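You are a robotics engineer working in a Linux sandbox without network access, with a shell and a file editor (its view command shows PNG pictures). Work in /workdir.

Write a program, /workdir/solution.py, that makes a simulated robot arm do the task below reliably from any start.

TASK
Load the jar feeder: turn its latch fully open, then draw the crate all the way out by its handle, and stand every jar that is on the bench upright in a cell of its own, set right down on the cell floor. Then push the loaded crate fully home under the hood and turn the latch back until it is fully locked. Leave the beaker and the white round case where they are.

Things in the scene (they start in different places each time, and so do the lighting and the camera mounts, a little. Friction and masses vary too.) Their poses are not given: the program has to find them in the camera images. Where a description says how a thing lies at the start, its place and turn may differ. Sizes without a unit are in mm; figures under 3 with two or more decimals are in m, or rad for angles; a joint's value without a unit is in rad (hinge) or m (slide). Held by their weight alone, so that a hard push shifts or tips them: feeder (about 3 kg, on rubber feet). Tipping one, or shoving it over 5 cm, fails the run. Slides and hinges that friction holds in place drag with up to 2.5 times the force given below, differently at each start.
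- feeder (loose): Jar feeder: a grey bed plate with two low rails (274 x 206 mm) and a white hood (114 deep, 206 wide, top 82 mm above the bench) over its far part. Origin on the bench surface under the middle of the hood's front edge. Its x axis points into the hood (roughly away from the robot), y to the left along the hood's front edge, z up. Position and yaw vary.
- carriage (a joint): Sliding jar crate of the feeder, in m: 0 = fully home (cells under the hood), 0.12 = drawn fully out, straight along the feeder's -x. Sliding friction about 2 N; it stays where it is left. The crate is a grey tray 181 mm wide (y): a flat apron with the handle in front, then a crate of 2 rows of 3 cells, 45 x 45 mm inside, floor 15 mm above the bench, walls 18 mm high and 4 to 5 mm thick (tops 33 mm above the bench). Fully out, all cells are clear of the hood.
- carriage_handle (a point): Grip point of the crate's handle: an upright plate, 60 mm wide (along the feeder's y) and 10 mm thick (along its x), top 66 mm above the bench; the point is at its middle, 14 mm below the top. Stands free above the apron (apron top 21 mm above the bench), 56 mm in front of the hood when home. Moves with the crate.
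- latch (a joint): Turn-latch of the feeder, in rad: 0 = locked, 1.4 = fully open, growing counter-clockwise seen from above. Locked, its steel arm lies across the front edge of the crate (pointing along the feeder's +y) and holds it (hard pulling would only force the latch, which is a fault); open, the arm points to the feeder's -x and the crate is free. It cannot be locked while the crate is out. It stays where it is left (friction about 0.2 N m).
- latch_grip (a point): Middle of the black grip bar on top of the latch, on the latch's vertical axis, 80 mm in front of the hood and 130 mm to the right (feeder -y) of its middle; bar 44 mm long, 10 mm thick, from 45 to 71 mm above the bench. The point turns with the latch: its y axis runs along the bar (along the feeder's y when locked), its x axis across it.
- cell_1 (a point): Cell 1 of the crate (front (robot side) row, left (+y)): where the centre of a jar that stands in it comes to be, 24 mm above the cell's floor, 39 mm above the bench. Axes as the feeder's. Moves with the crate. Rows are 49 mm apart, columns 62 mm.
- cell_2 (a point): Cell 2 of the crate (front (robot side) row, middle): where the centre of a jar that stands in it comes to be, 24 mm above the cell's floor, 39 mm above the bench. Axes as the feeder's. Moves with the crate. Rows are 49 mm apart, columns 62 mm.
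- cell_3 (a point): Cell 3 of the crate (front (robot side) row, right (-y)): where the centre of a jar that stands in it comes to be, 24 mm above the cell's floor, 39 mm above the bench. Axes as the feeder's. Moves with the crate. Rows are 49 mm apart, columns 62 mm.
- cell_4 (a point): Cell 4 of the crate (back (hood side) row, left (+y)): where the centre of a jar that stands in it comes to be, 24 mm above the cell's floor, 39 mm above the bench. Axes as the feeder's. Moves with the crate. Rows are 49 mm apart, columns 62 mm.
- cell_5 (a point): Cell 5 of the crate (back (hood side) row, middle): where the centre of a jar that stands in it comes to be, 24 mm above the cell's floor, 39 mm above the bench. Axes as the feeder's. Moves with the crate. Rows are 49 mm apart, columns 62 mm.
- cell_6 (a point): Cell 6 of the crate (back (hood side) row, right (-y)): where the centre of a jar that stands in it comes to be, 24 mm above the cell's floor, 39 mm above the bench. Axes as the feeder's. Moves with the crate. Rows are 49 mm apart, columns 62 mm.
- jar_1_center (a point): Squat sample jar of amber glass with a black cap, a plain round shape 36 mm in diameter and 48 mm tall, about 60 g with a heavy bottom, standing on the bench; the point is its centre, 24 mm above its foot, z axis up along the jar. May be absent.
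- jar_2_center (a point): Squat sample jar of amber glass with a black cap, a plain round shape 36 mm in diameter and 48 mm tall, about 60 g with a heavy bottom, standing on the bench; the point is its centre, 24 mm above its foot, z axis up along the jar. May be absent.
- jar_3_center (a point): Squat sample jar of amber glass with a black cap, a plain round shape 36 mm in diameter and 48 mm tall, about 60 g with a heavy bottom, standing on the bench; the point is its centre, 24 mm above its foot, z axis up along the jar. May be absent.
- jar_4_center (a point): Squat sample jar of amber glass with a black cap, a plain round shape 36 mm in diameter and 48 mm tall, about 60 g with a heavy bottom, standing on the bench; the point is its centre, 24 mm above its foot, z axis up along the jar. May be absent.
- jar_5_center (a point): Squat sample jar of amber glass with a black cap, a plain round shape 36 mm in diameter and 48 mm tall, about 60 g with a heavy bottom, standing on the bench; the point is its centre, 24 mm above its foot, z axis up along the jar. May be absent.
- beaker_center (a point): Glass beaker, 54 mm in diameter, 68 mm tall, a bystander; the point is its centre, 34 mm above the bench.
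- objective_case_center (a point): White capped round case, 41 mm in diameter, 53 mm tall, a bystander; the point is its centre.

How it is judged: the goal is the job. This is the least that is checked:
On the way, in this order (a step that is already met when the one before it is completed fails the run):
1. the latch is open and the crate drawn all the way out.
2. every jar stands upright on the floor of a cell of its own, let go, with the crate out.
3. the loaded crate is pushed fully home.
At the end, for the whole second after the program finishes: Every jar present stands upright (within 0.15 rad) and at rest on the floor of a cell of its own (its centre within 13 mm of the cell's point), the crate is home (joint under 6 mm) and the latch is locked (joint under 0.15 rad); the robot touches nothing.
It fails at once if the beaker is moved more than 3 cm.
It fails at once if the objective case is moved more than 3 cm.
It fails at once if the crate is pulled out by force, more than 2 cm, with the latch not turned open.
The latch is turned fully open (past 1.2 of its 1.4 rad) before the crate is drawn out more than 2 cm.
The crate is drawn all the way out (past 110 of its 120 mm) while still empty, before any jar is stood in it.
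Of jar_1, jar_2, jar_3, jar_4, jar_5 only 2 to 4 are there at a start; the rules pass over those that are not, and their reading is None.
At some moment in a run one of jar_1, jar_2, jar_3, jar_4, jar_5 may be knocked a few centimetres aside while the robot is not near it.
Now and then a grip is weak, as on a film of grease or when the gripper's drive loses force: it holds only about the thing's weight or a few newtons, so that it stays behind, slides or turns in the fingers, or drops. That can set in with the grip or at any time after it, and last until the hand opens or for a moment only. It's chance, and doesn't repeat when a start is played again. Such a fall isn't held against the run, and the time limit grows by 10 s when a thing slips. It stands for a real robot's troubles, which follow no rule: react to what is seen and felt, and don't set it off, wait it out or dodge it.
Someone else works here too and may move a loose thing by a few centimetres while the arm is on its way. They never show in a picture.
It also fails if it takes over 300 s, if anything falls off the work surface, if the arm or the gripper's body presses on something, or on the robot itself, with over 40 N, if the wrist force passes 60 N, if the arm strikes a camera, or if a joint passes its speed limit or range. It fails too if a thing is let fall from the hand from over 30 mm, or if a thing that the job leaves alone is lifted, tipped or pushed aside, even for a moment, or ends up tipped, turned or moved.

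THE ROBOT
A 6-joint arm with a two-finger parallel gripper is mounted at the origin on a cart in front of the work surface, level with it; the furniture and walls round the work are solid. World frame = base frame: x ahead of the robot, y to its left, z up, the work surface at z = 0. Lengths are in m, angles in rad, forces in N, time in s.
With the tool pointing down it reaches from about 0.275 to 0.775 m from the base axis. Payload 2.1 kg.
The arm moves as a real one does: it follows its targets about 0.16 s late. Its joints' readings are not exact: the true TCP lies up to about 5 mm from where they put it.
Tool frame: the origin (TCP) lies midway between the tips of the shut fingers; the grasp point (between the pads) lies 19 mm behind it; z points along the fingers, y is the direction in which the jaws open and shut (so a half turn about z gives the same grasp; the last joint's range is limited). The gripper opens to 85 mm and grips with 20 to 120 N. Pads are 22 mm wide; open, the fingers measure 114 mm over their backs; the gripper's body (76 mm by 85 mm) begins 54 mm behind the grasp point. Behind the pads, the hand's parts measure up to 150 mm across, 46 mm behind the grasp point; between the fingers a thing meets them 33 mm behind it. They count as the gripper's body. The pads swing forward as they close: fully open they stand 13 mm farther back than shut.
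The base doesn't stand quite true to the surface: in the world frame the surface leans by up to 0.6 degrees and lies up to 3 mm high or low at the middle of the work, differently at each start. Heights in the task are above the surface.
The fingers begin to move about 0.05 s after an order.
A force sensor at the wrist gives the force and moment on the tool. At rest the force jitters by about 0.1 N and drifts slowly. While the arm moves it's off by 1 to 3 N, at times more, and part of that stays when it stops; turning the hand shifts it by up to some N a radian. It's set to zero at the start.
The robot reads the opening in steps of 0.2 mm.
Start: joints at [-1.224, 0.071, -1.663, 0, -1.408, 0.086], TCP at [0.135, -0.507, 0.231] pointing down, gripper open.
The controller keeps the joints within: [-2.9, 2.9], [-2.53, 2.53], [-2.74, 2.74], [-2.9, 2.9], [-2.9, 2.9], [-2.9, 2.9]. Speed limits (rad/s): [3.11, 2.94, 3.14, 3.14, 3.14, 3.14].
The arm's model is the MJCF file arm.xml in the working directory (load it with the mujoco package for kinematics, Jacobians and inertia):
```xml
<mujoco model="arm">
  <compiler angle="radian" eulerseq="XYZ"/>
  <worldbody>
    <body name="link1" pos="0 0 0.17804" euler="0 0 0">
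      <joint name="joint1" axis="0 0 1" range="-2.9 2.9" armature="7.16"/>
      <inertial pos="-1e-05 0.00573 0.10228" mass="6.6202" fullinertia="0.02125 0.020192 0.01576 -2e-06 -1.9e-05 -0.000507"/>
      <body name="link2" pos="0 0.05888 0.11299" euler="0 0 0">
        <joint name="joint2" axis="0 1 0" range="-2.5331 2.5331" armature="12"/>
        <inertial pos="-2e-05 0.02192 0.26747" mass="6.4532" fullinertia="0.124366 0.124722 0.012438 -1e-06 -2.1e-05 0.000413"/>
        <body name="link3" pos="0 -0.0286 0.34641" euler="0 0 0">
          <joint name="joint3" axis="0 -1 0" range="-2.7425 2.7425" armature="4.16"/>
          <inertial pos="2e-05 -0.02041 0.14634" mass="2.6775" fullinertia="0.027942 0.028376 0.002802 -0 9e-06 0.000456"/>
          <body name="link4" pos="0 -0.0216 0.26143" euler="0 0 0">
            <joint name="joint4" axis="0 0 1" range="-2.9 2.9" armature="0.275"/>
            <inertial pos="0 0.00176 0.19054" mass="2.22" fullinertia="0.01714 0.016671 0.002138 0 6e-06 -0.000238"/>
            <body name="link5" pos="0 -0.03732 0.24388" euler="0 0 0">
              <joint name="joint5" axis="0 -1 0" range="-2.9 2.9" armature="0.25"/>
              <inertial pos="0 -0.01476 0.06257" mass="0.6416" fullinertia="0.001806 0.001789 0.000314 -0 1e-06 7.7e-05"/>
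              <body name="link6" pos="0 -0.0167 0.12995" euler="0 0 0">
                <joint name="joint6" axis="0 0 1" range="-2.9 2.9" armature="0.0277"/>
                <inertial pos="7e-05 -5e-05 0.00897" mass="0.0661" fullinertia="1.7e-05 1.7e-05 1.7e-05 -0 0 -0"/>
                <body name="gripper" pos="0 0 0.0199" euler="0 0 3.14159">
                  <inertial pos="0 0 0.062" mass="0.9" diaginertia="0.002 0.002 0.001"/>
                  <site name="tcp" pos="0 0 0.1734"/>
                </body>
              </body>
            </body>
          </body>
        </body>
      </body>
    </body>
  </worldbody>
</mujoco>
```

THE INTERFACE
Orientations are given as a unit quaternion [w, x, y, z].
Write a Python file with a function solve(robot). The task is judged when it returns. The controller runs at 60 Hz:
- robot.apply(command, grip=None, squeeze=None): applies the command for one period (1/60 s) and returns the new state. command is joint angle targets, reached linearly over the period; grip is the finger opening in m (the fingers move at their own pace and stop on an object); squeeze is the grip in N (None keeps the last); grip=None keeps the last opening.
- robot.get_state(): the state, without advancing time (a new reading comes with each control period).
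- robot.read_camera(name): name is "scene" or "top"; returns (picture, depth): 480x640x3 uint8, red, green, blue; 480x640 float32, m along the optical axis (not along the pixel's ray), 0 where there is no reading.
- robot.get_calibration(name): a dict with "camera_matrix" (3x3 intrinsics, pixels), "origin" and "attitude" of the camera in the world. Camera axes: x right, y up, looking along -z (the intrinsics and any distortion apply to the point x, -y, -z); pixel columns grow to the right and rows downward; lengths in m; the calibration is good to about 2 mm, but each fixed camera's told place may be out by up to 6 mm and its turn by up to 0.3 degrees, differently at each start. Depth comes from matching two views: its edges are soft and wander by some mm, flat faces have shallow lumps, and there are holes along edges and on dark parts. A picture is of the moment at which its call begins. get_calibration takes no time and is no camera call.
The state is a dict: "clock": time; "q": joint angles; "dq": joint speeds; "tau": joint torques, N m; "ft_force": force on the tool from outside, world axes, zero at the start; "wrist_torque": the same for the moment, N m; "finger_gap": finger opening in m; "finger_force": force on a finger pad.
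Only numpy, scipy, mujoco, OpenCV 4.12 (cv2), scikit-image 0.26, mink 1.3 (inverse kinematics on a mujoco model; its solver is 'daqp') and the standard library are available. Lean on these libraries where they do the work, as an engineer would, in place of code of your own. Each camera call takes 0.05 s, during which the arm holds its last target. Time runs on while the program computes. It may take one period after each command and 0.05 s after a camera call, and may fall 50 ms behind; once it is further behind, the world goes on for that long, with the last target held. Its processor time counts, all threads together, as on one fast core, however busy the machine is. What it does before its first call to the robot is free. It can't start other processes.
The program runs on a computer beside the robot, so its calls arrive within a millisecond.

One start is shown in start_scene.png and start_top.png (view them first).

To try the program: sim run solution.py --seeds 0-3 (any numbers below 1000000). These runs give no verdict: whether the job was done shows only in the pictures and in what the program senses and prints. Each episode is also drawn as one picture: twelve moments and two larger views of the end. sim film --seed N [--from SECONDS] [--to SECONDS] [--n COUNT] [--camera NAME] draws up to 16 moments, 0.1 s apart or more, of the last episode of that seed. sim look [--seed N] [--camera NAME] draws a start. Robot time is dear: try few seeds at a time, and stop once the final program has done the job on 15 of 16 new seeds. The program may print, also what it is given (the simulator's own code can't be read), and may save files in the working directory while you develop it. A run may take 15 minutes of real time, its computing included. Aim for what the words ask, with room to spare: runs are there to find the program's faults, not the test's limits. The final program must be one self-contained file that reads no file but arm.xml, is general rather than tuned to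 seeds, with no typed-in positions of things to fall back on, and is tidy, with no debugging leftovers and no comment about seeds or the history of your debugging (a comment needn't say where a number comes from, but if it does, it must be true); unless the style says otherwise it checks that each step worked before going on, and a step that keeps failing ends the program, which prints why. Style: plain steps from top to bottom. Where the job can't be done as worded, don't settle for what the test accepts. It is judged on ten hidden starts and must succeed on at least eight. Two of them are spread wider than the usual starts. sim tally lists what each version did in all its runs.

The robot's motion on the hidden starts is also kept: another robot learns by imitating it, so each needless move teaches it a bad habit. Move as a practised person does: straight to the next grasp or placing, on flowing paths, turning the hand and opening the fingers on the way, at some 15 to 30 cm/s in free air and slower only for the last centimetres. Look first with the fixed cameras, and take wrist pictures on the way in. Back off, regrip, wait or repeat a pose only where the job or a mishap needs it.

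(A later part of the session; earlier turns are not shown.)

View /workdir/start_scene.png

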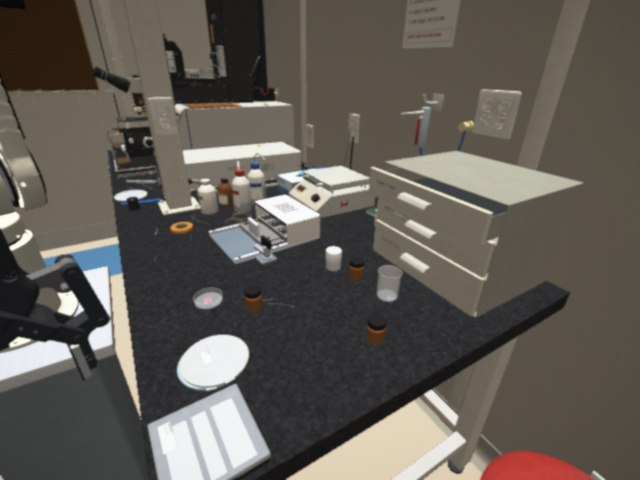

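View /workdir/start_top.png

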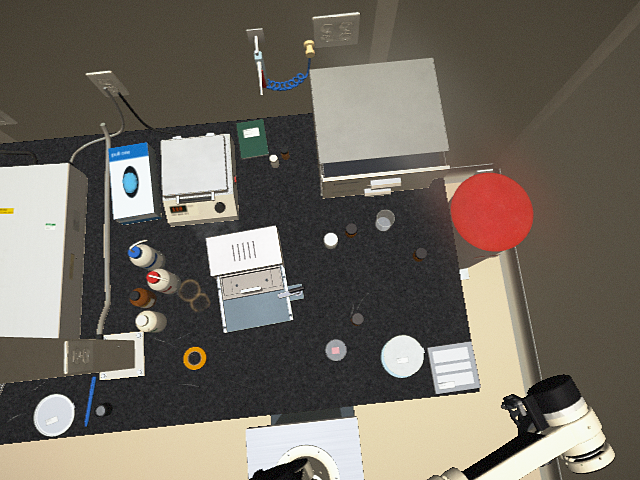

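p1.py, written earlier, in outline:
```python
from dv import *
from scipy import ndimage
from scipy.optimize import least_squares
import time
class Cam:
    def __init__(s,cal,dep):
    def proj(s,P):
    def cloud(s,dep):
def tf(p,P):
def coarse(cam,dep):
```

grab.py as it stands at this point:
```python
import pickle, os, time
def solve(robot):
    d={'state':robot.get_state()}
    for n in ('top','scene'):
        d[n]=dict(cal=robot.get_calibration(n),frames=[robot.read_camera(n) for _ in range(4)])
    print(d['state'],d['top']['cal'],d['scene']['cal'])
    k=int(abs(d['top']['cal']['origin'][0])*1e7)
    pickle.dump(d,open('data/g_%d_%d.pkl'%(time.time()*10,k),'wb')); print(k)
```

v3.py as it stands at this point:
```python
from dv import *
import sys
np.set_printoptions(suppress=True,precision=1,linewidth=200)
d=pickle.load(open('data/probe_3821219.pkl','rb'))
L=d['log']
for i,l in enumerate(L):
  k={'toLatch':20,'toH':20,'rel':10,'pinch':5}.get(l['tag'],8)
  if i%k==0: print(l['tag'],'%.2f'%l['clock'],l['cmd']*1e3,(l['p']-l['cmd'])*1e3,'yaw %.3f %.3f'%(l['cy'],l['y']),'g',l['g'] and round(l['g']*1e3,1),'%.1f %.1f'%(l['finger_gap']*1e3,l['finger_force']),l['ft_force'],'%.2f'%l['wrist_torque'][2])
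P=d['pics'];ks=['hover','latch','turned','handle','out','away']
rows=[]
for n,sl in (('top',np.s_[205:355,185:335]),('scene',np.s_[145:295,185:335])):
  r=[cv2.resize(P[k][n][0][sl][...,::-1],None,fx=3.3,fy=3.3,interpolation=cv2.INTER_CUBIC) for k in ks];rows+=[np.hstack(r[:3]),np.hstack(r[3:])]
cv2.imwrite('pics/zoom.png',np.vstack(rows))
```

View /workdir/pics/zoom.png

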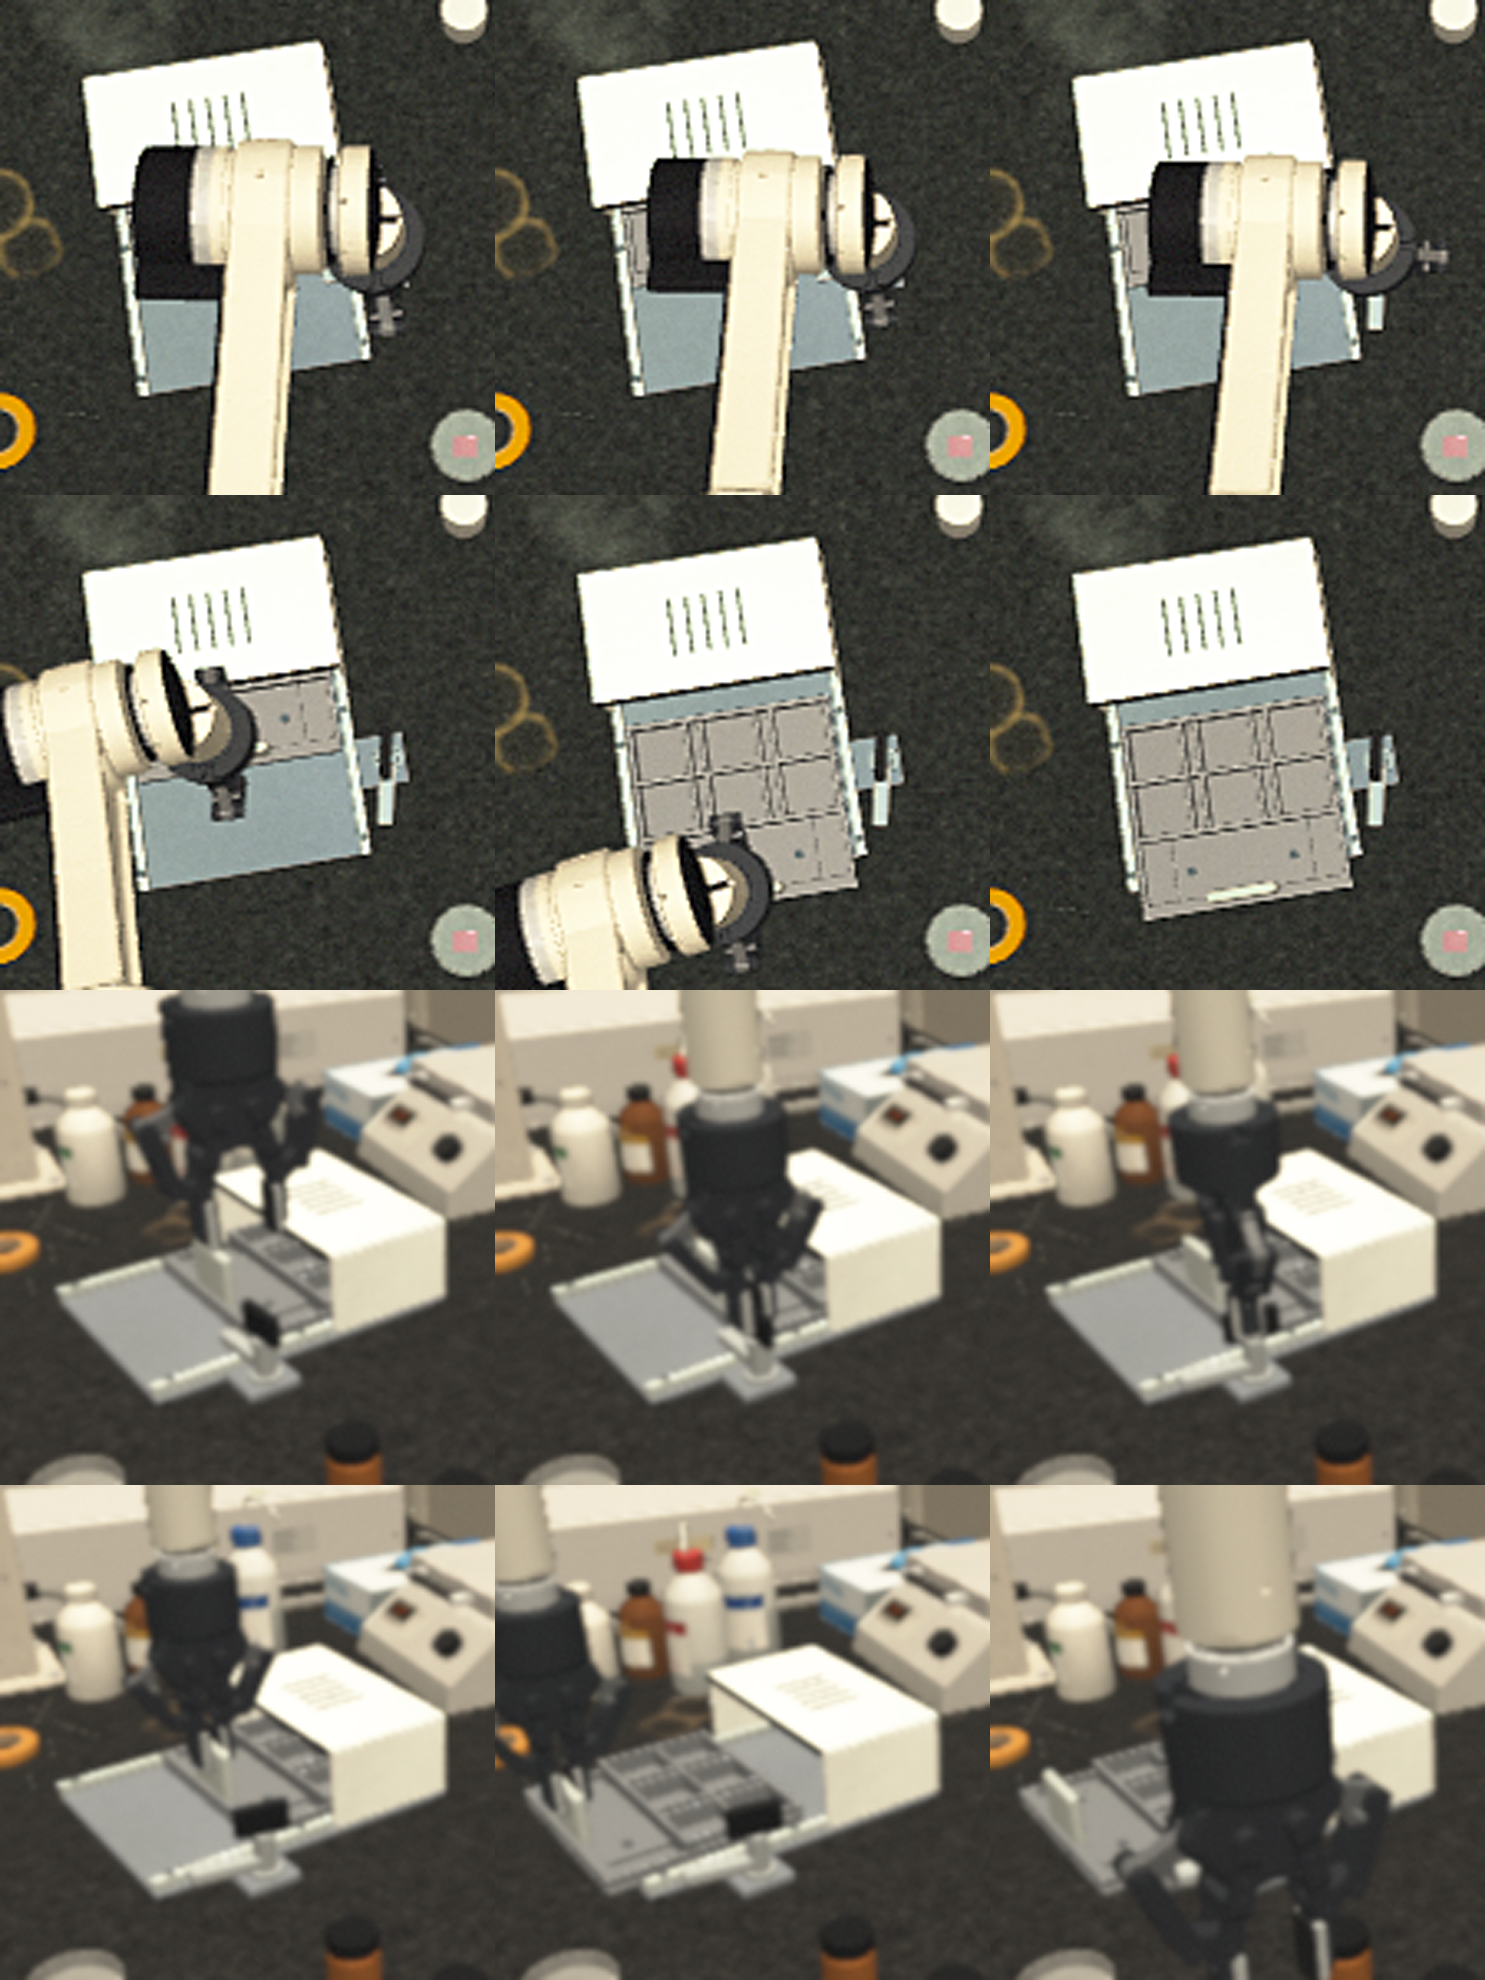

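```bash
cd /workdir; cat > v4.py <<'E'
from p1 import *
out=[]
for k in ('3821219','3714046'):
  d=pickle.load(open(f'data/probe_{k}.pkl','rb'));P=d['pics']
  C={n:Cam(d['cal'][n],P['start'][n][1]) for n in ('top','scene')}
  row=[]
  for n,key,z in (('top','away',.033),('scene','lift',.033)):
    p0=d['F'][n=='scene'];p,r=fit(C[n],P[key][n][0].mean(2),p0,E[n],[e for e in E[n] if e!='bf']);print(n,(p-p0)*1e3,r)
    if n=='scene':p=p0
    X,Y=np.meshgrid(np.arange(30,-210,-.25),np.arange(120,-160,-.25),indexing='ij')
    uv=C[n].proj(tf(p,np.stack([X/1e3,Y/1e3,X*0+z],-1))).astype(np.float32)
    im=cv2.remap(P[key][n][0][...,::-1],uv[...,0],uv[...,1],cv2.INTER_CUBIC)
    if n=='top':
      g=im.mean(2)
      for y in (62,0,-62):
        pr=g[:,abs(Y[0]-y)<14].mean(1);from scipy.signal import find_peaks
        print(y,'dark',X[find_peaks(-pr,prominence=6)[0],0],'bright',X[find_peaks(pr,prominence=6)[0],0])
      for x in (-94,-45):
        pr=g[abs(X[:,0]-x)<14].mean(0);print(x,'dark',Y[0,find_peaks(-pr,prominence=6)[0]])
    for x in range(20,-210,-10):
      r=(30-x)*4;cv2.line(im,(0,r),(30,r),(0,0,255));cv2.line(im,(470,r),(490,r),(0,0,255));cv2.putText(im,str(x),(32,r+4),0,.45,(0,255,255))
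    row.append(im)
  out.append(np.hstack(row))
  for key in ('handle','out'): print(key,P[key]['S']['p'],P[key]['S']['ft_force'])
  print('travel',np.linalg.norm(P['out']['S']['p']-P['handle']['S']['p']))
cv2.imwrite('pics/zoom.png',cv2.resize(np.vstack(out),None,fx=.85,fy=.85))
E
python v4.py
```

View /workdir/pics/zoom.png

```text
top [-1.75611862 -0.1473677  -0.71724431] {'hf': -0.14, 'hb': -0.14, 'hl': 0.1, 'hr': 0.73, 'bf': 0.25, 'bl': 0.05, 'br': -0.1}
62 dark [   5.5   -15.5   -22.75  -65.    -71.25 -114.75 -121.25 -132.5  -154.75
 -174.25 -188.25] bright [   0.25  -18.75  -26.75  -67.5   -75.25 -117.75 -125.   -144.   -167.
 -183.25]
0 dark [   5.5   -15.5   -22.25  -65.25  -71.   -114.5  -120.5  -168.75 -180.75
 -188.25] bright [   0.75  -18.5   -27.25  -67.5   -75.   -117.25 -124.25 -175.75 -183.5 ]
-62 dark [   5.75  -15.5   -22.25  -65.25  -71.   -114.75 -121.   -151.5  -161.
 -174.   -188.  ] bright [   0.75  -18.5   -26.25  -67.5   -75.25 -117.5  -124.75 -156.25 -170.
 -183.25 -192.5 ]
-94 dark [ 102.25   88.     82.     39.     33.25   20.5   -28.25  -36.    -41.5
  -91.25 -105.75 -114.25 -127.75 -137.5  -148.5 ]
-45 dark [ 102.25   88.     82.     33.25   20.5   -23.    -28.5   -41.    -84.5
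  -91.75 -106.75 -127.75]
scene [-0.76571159 -0.53214661 -1.37216786] {'hf': 0.76, 'hb': 0.17, 'hl': -0.23, 'hv': 0.75, 'hs': -0.11, 'bf': 0.19, 'br': -0.45, 'br2': -0.1, 'bl': 1.33}
handle [0.50618207 0.08188723 0.04385838] [-4.88190448  2.45709353  3.43695249]
out [0.38676018 0.06431083 0.04487364] [12.41560652  1.32086798 -5.95103051]
travel 0.12071267014508226
top [-2.46800959  0.28609643 -3.96926396] {'hf': -0.1, 'hb': -0.11, 'hl': 0.1, 'hr': 0.58, 'bf': 0.48, 'bl': 0.16, 'br': 0.19}
62 dark [   4.     -7.25  -17.    -22.75  -66.    -71.75 -115.75 -121.75 -168.
 -175.25 -189.25] bright [  -1.25  -12.75  -19.    -26.75  -68.25  -75.5  -118.25 -125.5  -171.5
 -184.   -193.25]
0 dark [   4.    -17.    -22.5   -66.    -71.25 -115.75 -121.75 -170.5  -189.25] bright [  -1.25  -18.75  -26.75  -67.75  -75.25 -118.25 -125.5  -177.5  -195.75]
-62 dark [   4.25   -9.5   -22.5   -71.25 -115.75 -121.5  -151.5  -175.   -189.  ] bright [  -1.25  -13.    -27.    -75.25 -118.25 -125.   -171.25 -183.5 ]
-94 dark [ 102.     88.75   81.75   32.75   20.5   -28.25  -42.    -91.5  -106.25
 -127.75 -149.75]
-45 dark [ 102.75   87.25   81.75   32.75   20.5   -28.5   -42.    -91.25 -107.5
 -135.25]
scene [-2.80765372 -0.02623328 -0.850884  ] {'hf': 0.34, 'hb': 0.22, 'hl': -0.5, 'hv': 0.92, 'hs': 0.09, 'bf': -0.53, 'br': -0.17, 'br2': -0.41, 'bl': -1.64}
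handle [0.47551627 0.07705323 0.04411695] [ 1.34675234 -0.74113914  6.14435653]
out [0.35344735 0.06659512 0.04414178] [12.4190468   0.17122777 -6.27651372]
travel 0.12251609569606844
```

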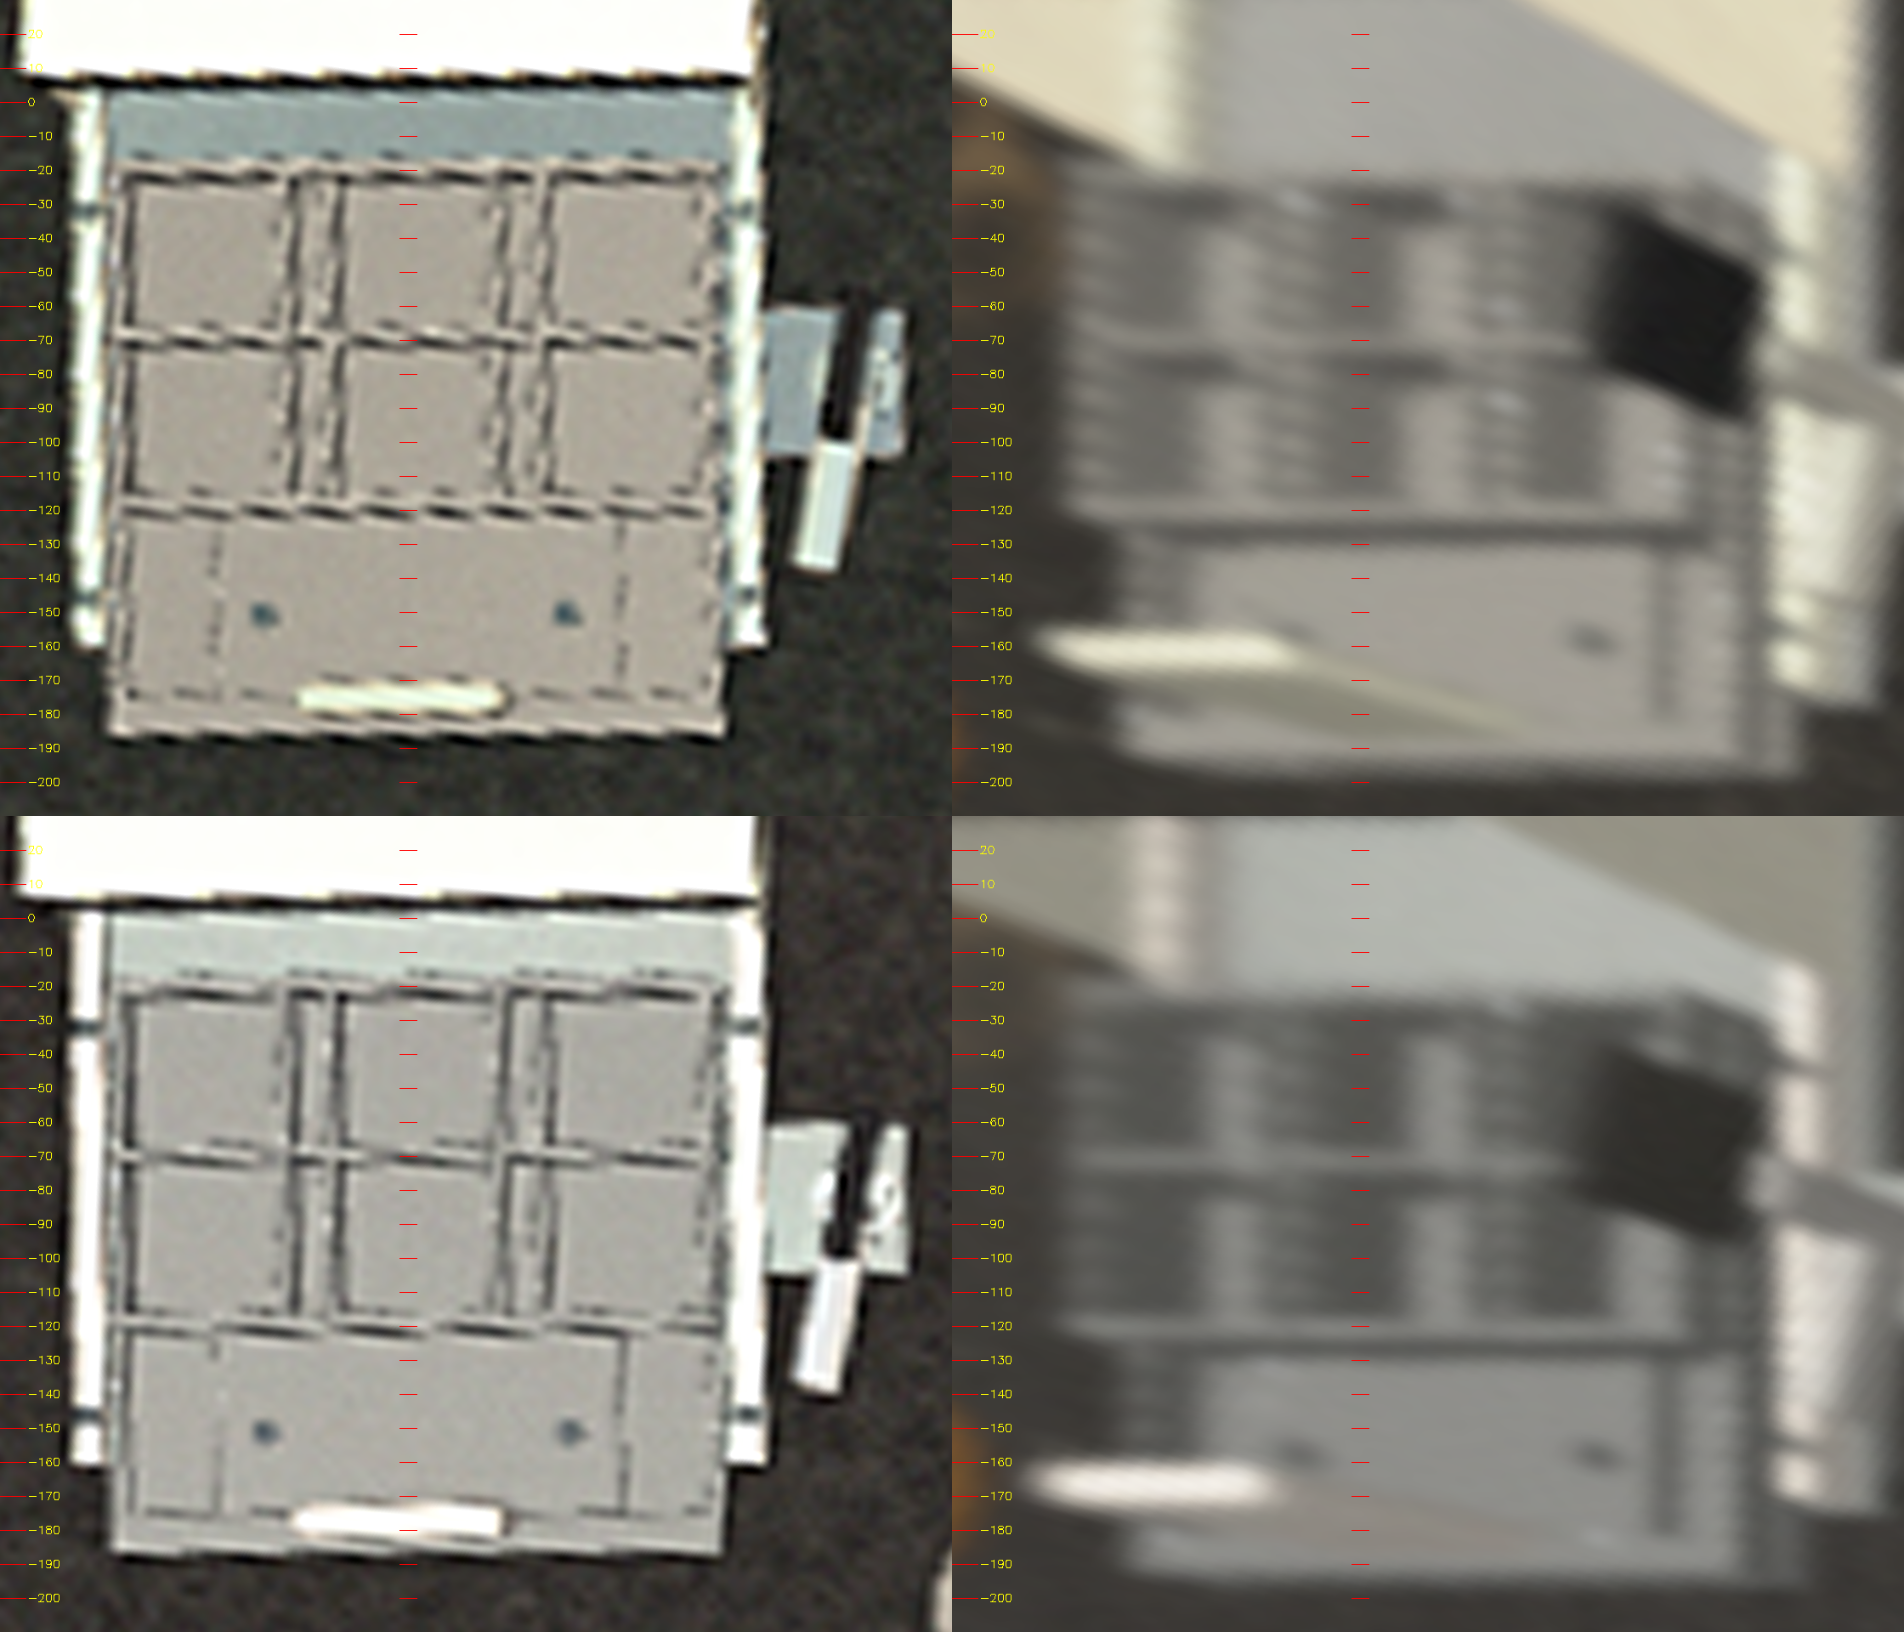

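```bash
cd /workdir; cat > grab.py <<'E'
import pickle
def solve(robot):
    d={n:dict(cal=robot.get_calibration(n),frames=[robot.read_camera(n)]) for n in ('top','scene')}
    k=int(abs(d['top']['cal']['origin'][0])*1e7)
    pickle.dump(d,open('data/g_%d.pkl'%k,'wb')); print('key',k)
E
sim run grab.py --seeds 6-19 > g.txt; i=6; for k in $(grep key g.txt | awk '{print $2}'); do mv data/g_$k.pkl data/s$i.pkl; i=$((i+1)); done; ls data
cat > v5.py <<'E'
from p1 import *
ims=[];crops=[];obs=[]
for i in range(20):
    d=load(i);C={n:Cam(d[n]['cal'],d[n]['frames'][0][1]) for n in ('top','scene')}
    e,p=coarse(C['top'],d['top']['frames'][0][1]);q,_=fit(C['top'],d['top']['frames'][0][0].mean(2),p,E['top'],['hf','hb','hl','bf','bl','br'])
    P=C['top'].cloud(d['top']['frames'][0][1]);z=ndimage.median_filter(P[...,2],3);L,n=ndimage.label((z>.025)&(z<.3));s=''
    for j in range(1,n+1):
        m=L==j
        if 40<m.sum()<330:
            c=np.median(P[m&(z>.75*z[m].max())],0)
            col=np.median(d['top']['frames'][0][0][m].mean(1))
            if col<90 and np.hypot(*c[:2])<1:
              s+=' [%.0f %.0f %.0f n%d c%d]'%(*(c*1e3),m.sum(),col)
              if c[1]<0 and c[0]<.75 and .04<c[2]<.055:
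                u=C['scene'].proj(np.array([c[0],c[1],.024])).round().astype(int);crops.append(cv2.resize(d['scene']['frames'][0][0][u[1]-20:u[1]+20,u[0]-20:u[0]+20],None,fx=4,fy=4,interpolation=cv2.INTER_NEAREST))
    print(i,(q[:2]*1e3).round(),np.degrees(q[2]).round(1),s)
    ims.append(d['top']['frames'][0][0][150:400,130:480,::-1])
cv2.imwrite('pics/all_top.png',np.vstack([np.hstack(ims[k:k+5]) for k in range(0,20,5)]))
A=np.vstack([np.hstack(crops[k:k+12]) for k in range(0,48,12)]);f=A.astype(float)
am=np.clip((f[...,0]-f[...,2])/(f.sum(2)+10)*500,0,255).astype(np.uint8)
cv2.imwrite('pics/zoom.png',np.vstack([A[...,::-1],cv2.applyColorMap(am,cv2.COLORMAP_TURBO)]))
print(np.array([c[96,80] for c in crops]).T)
E
python v5.py
```

View /workdir/pics/zoom.png

View /workdir/pics/all_top.png

```text
probe_3714046.pkl
probe_3821219.pkl
s0.pkl
s1.pkl
s10.pkl
s11.pkl
s12.pkl
s13.pkl
s14.pkl
s15.pkl
s16.pkl
s17.pkl
s18.pkl
s19.pkl
s2.pkl
s3.pkl
s4.pkl
s5.pkl
s6.pkl
s7.pkl
s8.pkl
s9.pkl
0 [535.  82.] 4.9  [962 -26 48 n62 c51] [537 -276 48 n117 c46] [465 -55 56 n103 c55] [443 -151 46 n110 c52] [416 -401 44 n140 c43] [250 549 34 n142 c81] [184 -485 284 n47 c34]
1 [556.  94.] 8.2  [954 -15 47 n55 c55] [533 -275 44 n130 c50] [501 -196 47 n117 c52] [493 -50 58 n109 c87] [179 -480 284 n59 c39]
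2 [608. 122.] -4.3  [959 -30 51 n93 c51] [640 -194 45 n105 c44] [601 -124 41 n123 c49] [520 -10 58 n55 c49] [404 -374 46 n114 c43]
3 [617.  57.] 4.2  [952 -28 47 n56 c54] [462 -373 44 n140 c81] [401 -450 42 n129 c77] [340 662 245 n49 c42] [147 -515 268 n42 c32]
4 [586.  85.] 10.9  [950 -28 49 n78 c54] [581 -285 49 n122 c60] [570 -179 45 n95 c64] [532 -59 54 n100 c74] [409 -294 45 n112 c66] [245 552 34 n156 c65] [165 -489 274 n90 c43] [108 10 279 n88 c9]
5 [614. 133.] 2.8  [954 -28 51 n74 c57]
6 [593.  96.] -15.0  [957 -27 47 n65 c64] [647 -288 44 n113 c74] [545 -150 44 n120 c82] [495 -418 46 n170 c67] [470 -338 41 n114 c76]
7 [526.  82.] 9.1  [955 -23 50 n79 c56] [647 -278 44 n116 c76] [544 -321 44 n122 c80] [501 -221 43 n112 c85] [244 552 34 n161 c59]
8 [505. 122.] -0.5  [956 -30 49 n61 c51] [521 -206 41 n100 c70] [468 -252 47 n104 c74] [422 -8 52 n98 c79] [178 -498 284 n103 c34] [107 -16 282 n64 c13]
9 [504. 166.] 31.8  [962 -22 44 n51 c54] [644 -154 45 n109 c85] [503 14 59 n129 c75] [472 -326 47 n107 c75] [435 -120 43 n113 c83] [251 553 31 n137 c77]
10 [587.  91.] -3.0  [961 -28 54 n76 c53] [604 -295 41 n111 c53] [561 -377 42 n96 c56] [503 -229 46 n110 c59] [248 558 35 n152 c69] [174 -487 275 n42 c46]
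11 [586.  20.] -6.0  [949 -25 46 n74 c54] [544 -290 47 n125 c40] [492 -109 53 n97 c47] [460 -250 44 n118 c40] [238 546 34 n141 c89]
12 [517.  67.] -4.9  [961 -24 50 n68 c52] [612 -92 46 n129 c71] [596 -186 45 n112 c76] [505 -374 45 n126 c75] [424 -61 59 n86 c63] [380 -185 45 n111 c84] [247 558 33 n141 c63]
13 [626. 159.] 15.0  [968 -25 49 n59 c60] [666 -245 47 n115 c69] [597 -261 47 n122 c72] [517 -250 44 n124 c79] [190 -483 279 n49 c48]
14 [617. -11.] -16.0  [962 -18 48 n62 c53] [591 -186 44 n135 c53] [547 -264 46 n128 c58] [504 -117 59 n109 c78] [402 -186 45 n140 c70] [389 -425 47 n152 c70]
15 [608.  64.] -25.8  [953 -26 47 n68 c65] [177 -487 276 n95 c75]
16 [572.  56.] 1.2  [953 -29 43 n55 c55] [649 -250 41 n109 c68] [493 -76 55 n119 c67] [435 -257 45 n119 c73] [240 536 36 n133 c85] [177 -492 277 n58 c39]
17 [565.  51.] 1.6  [950 -27 41 n55 c60] [594 -248 44 n113 c67] [559 -398 44 n160 c57] [522 -298 42 n113 c63] [242 548 37 n166 c66]
18 [574.  84.] 7.6  [966 -20 49 n56 c51] [597 -159 45 n101 c47] [542 -414 43 n107 c43] [251 558 36 n166 c50]
19 [607.  47.] 3.3  [966 -17 45 n50 c56] [596 -160 45 n119 c60] [574 -239 47 n109 c60] [532 -87 55 n99 c79] [446 530 88 n161 c88] [382 -219 43 n96 c78]
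[[ 92  91  48 107 118  93  95  94  90  92  96  95 119  84  91  92  89  91
  105 107  97  93  94 160  92 114 110 121 122 122 116 193 121  96  93  59
  105 111 122 123 137 152 132  51  83  87 112 118 110 116  93 131 129 137
  113]
 [ 59  63  40  63  70  55  55  54  57  57  58  58 113  55  56  58  53  55
   62  62  58  56  56 165  55  66  65  71  71  74  69 187  69  57  55  36
   62  65  71  73  89  93  83  49  49  51  63  66  61  70  57  77  77 135
   67]
 [ 35  42  34  32  35  26  25  28  31  30  33  36 115  39  34  36  28  30
   34  34  34  33  33 161  29  35  32  40  38  43  38 179  35  29  27  20
   30  33  37  40  58  57  50  45  25  27  33  33  31  44  36  38  38 125
   35]]
```

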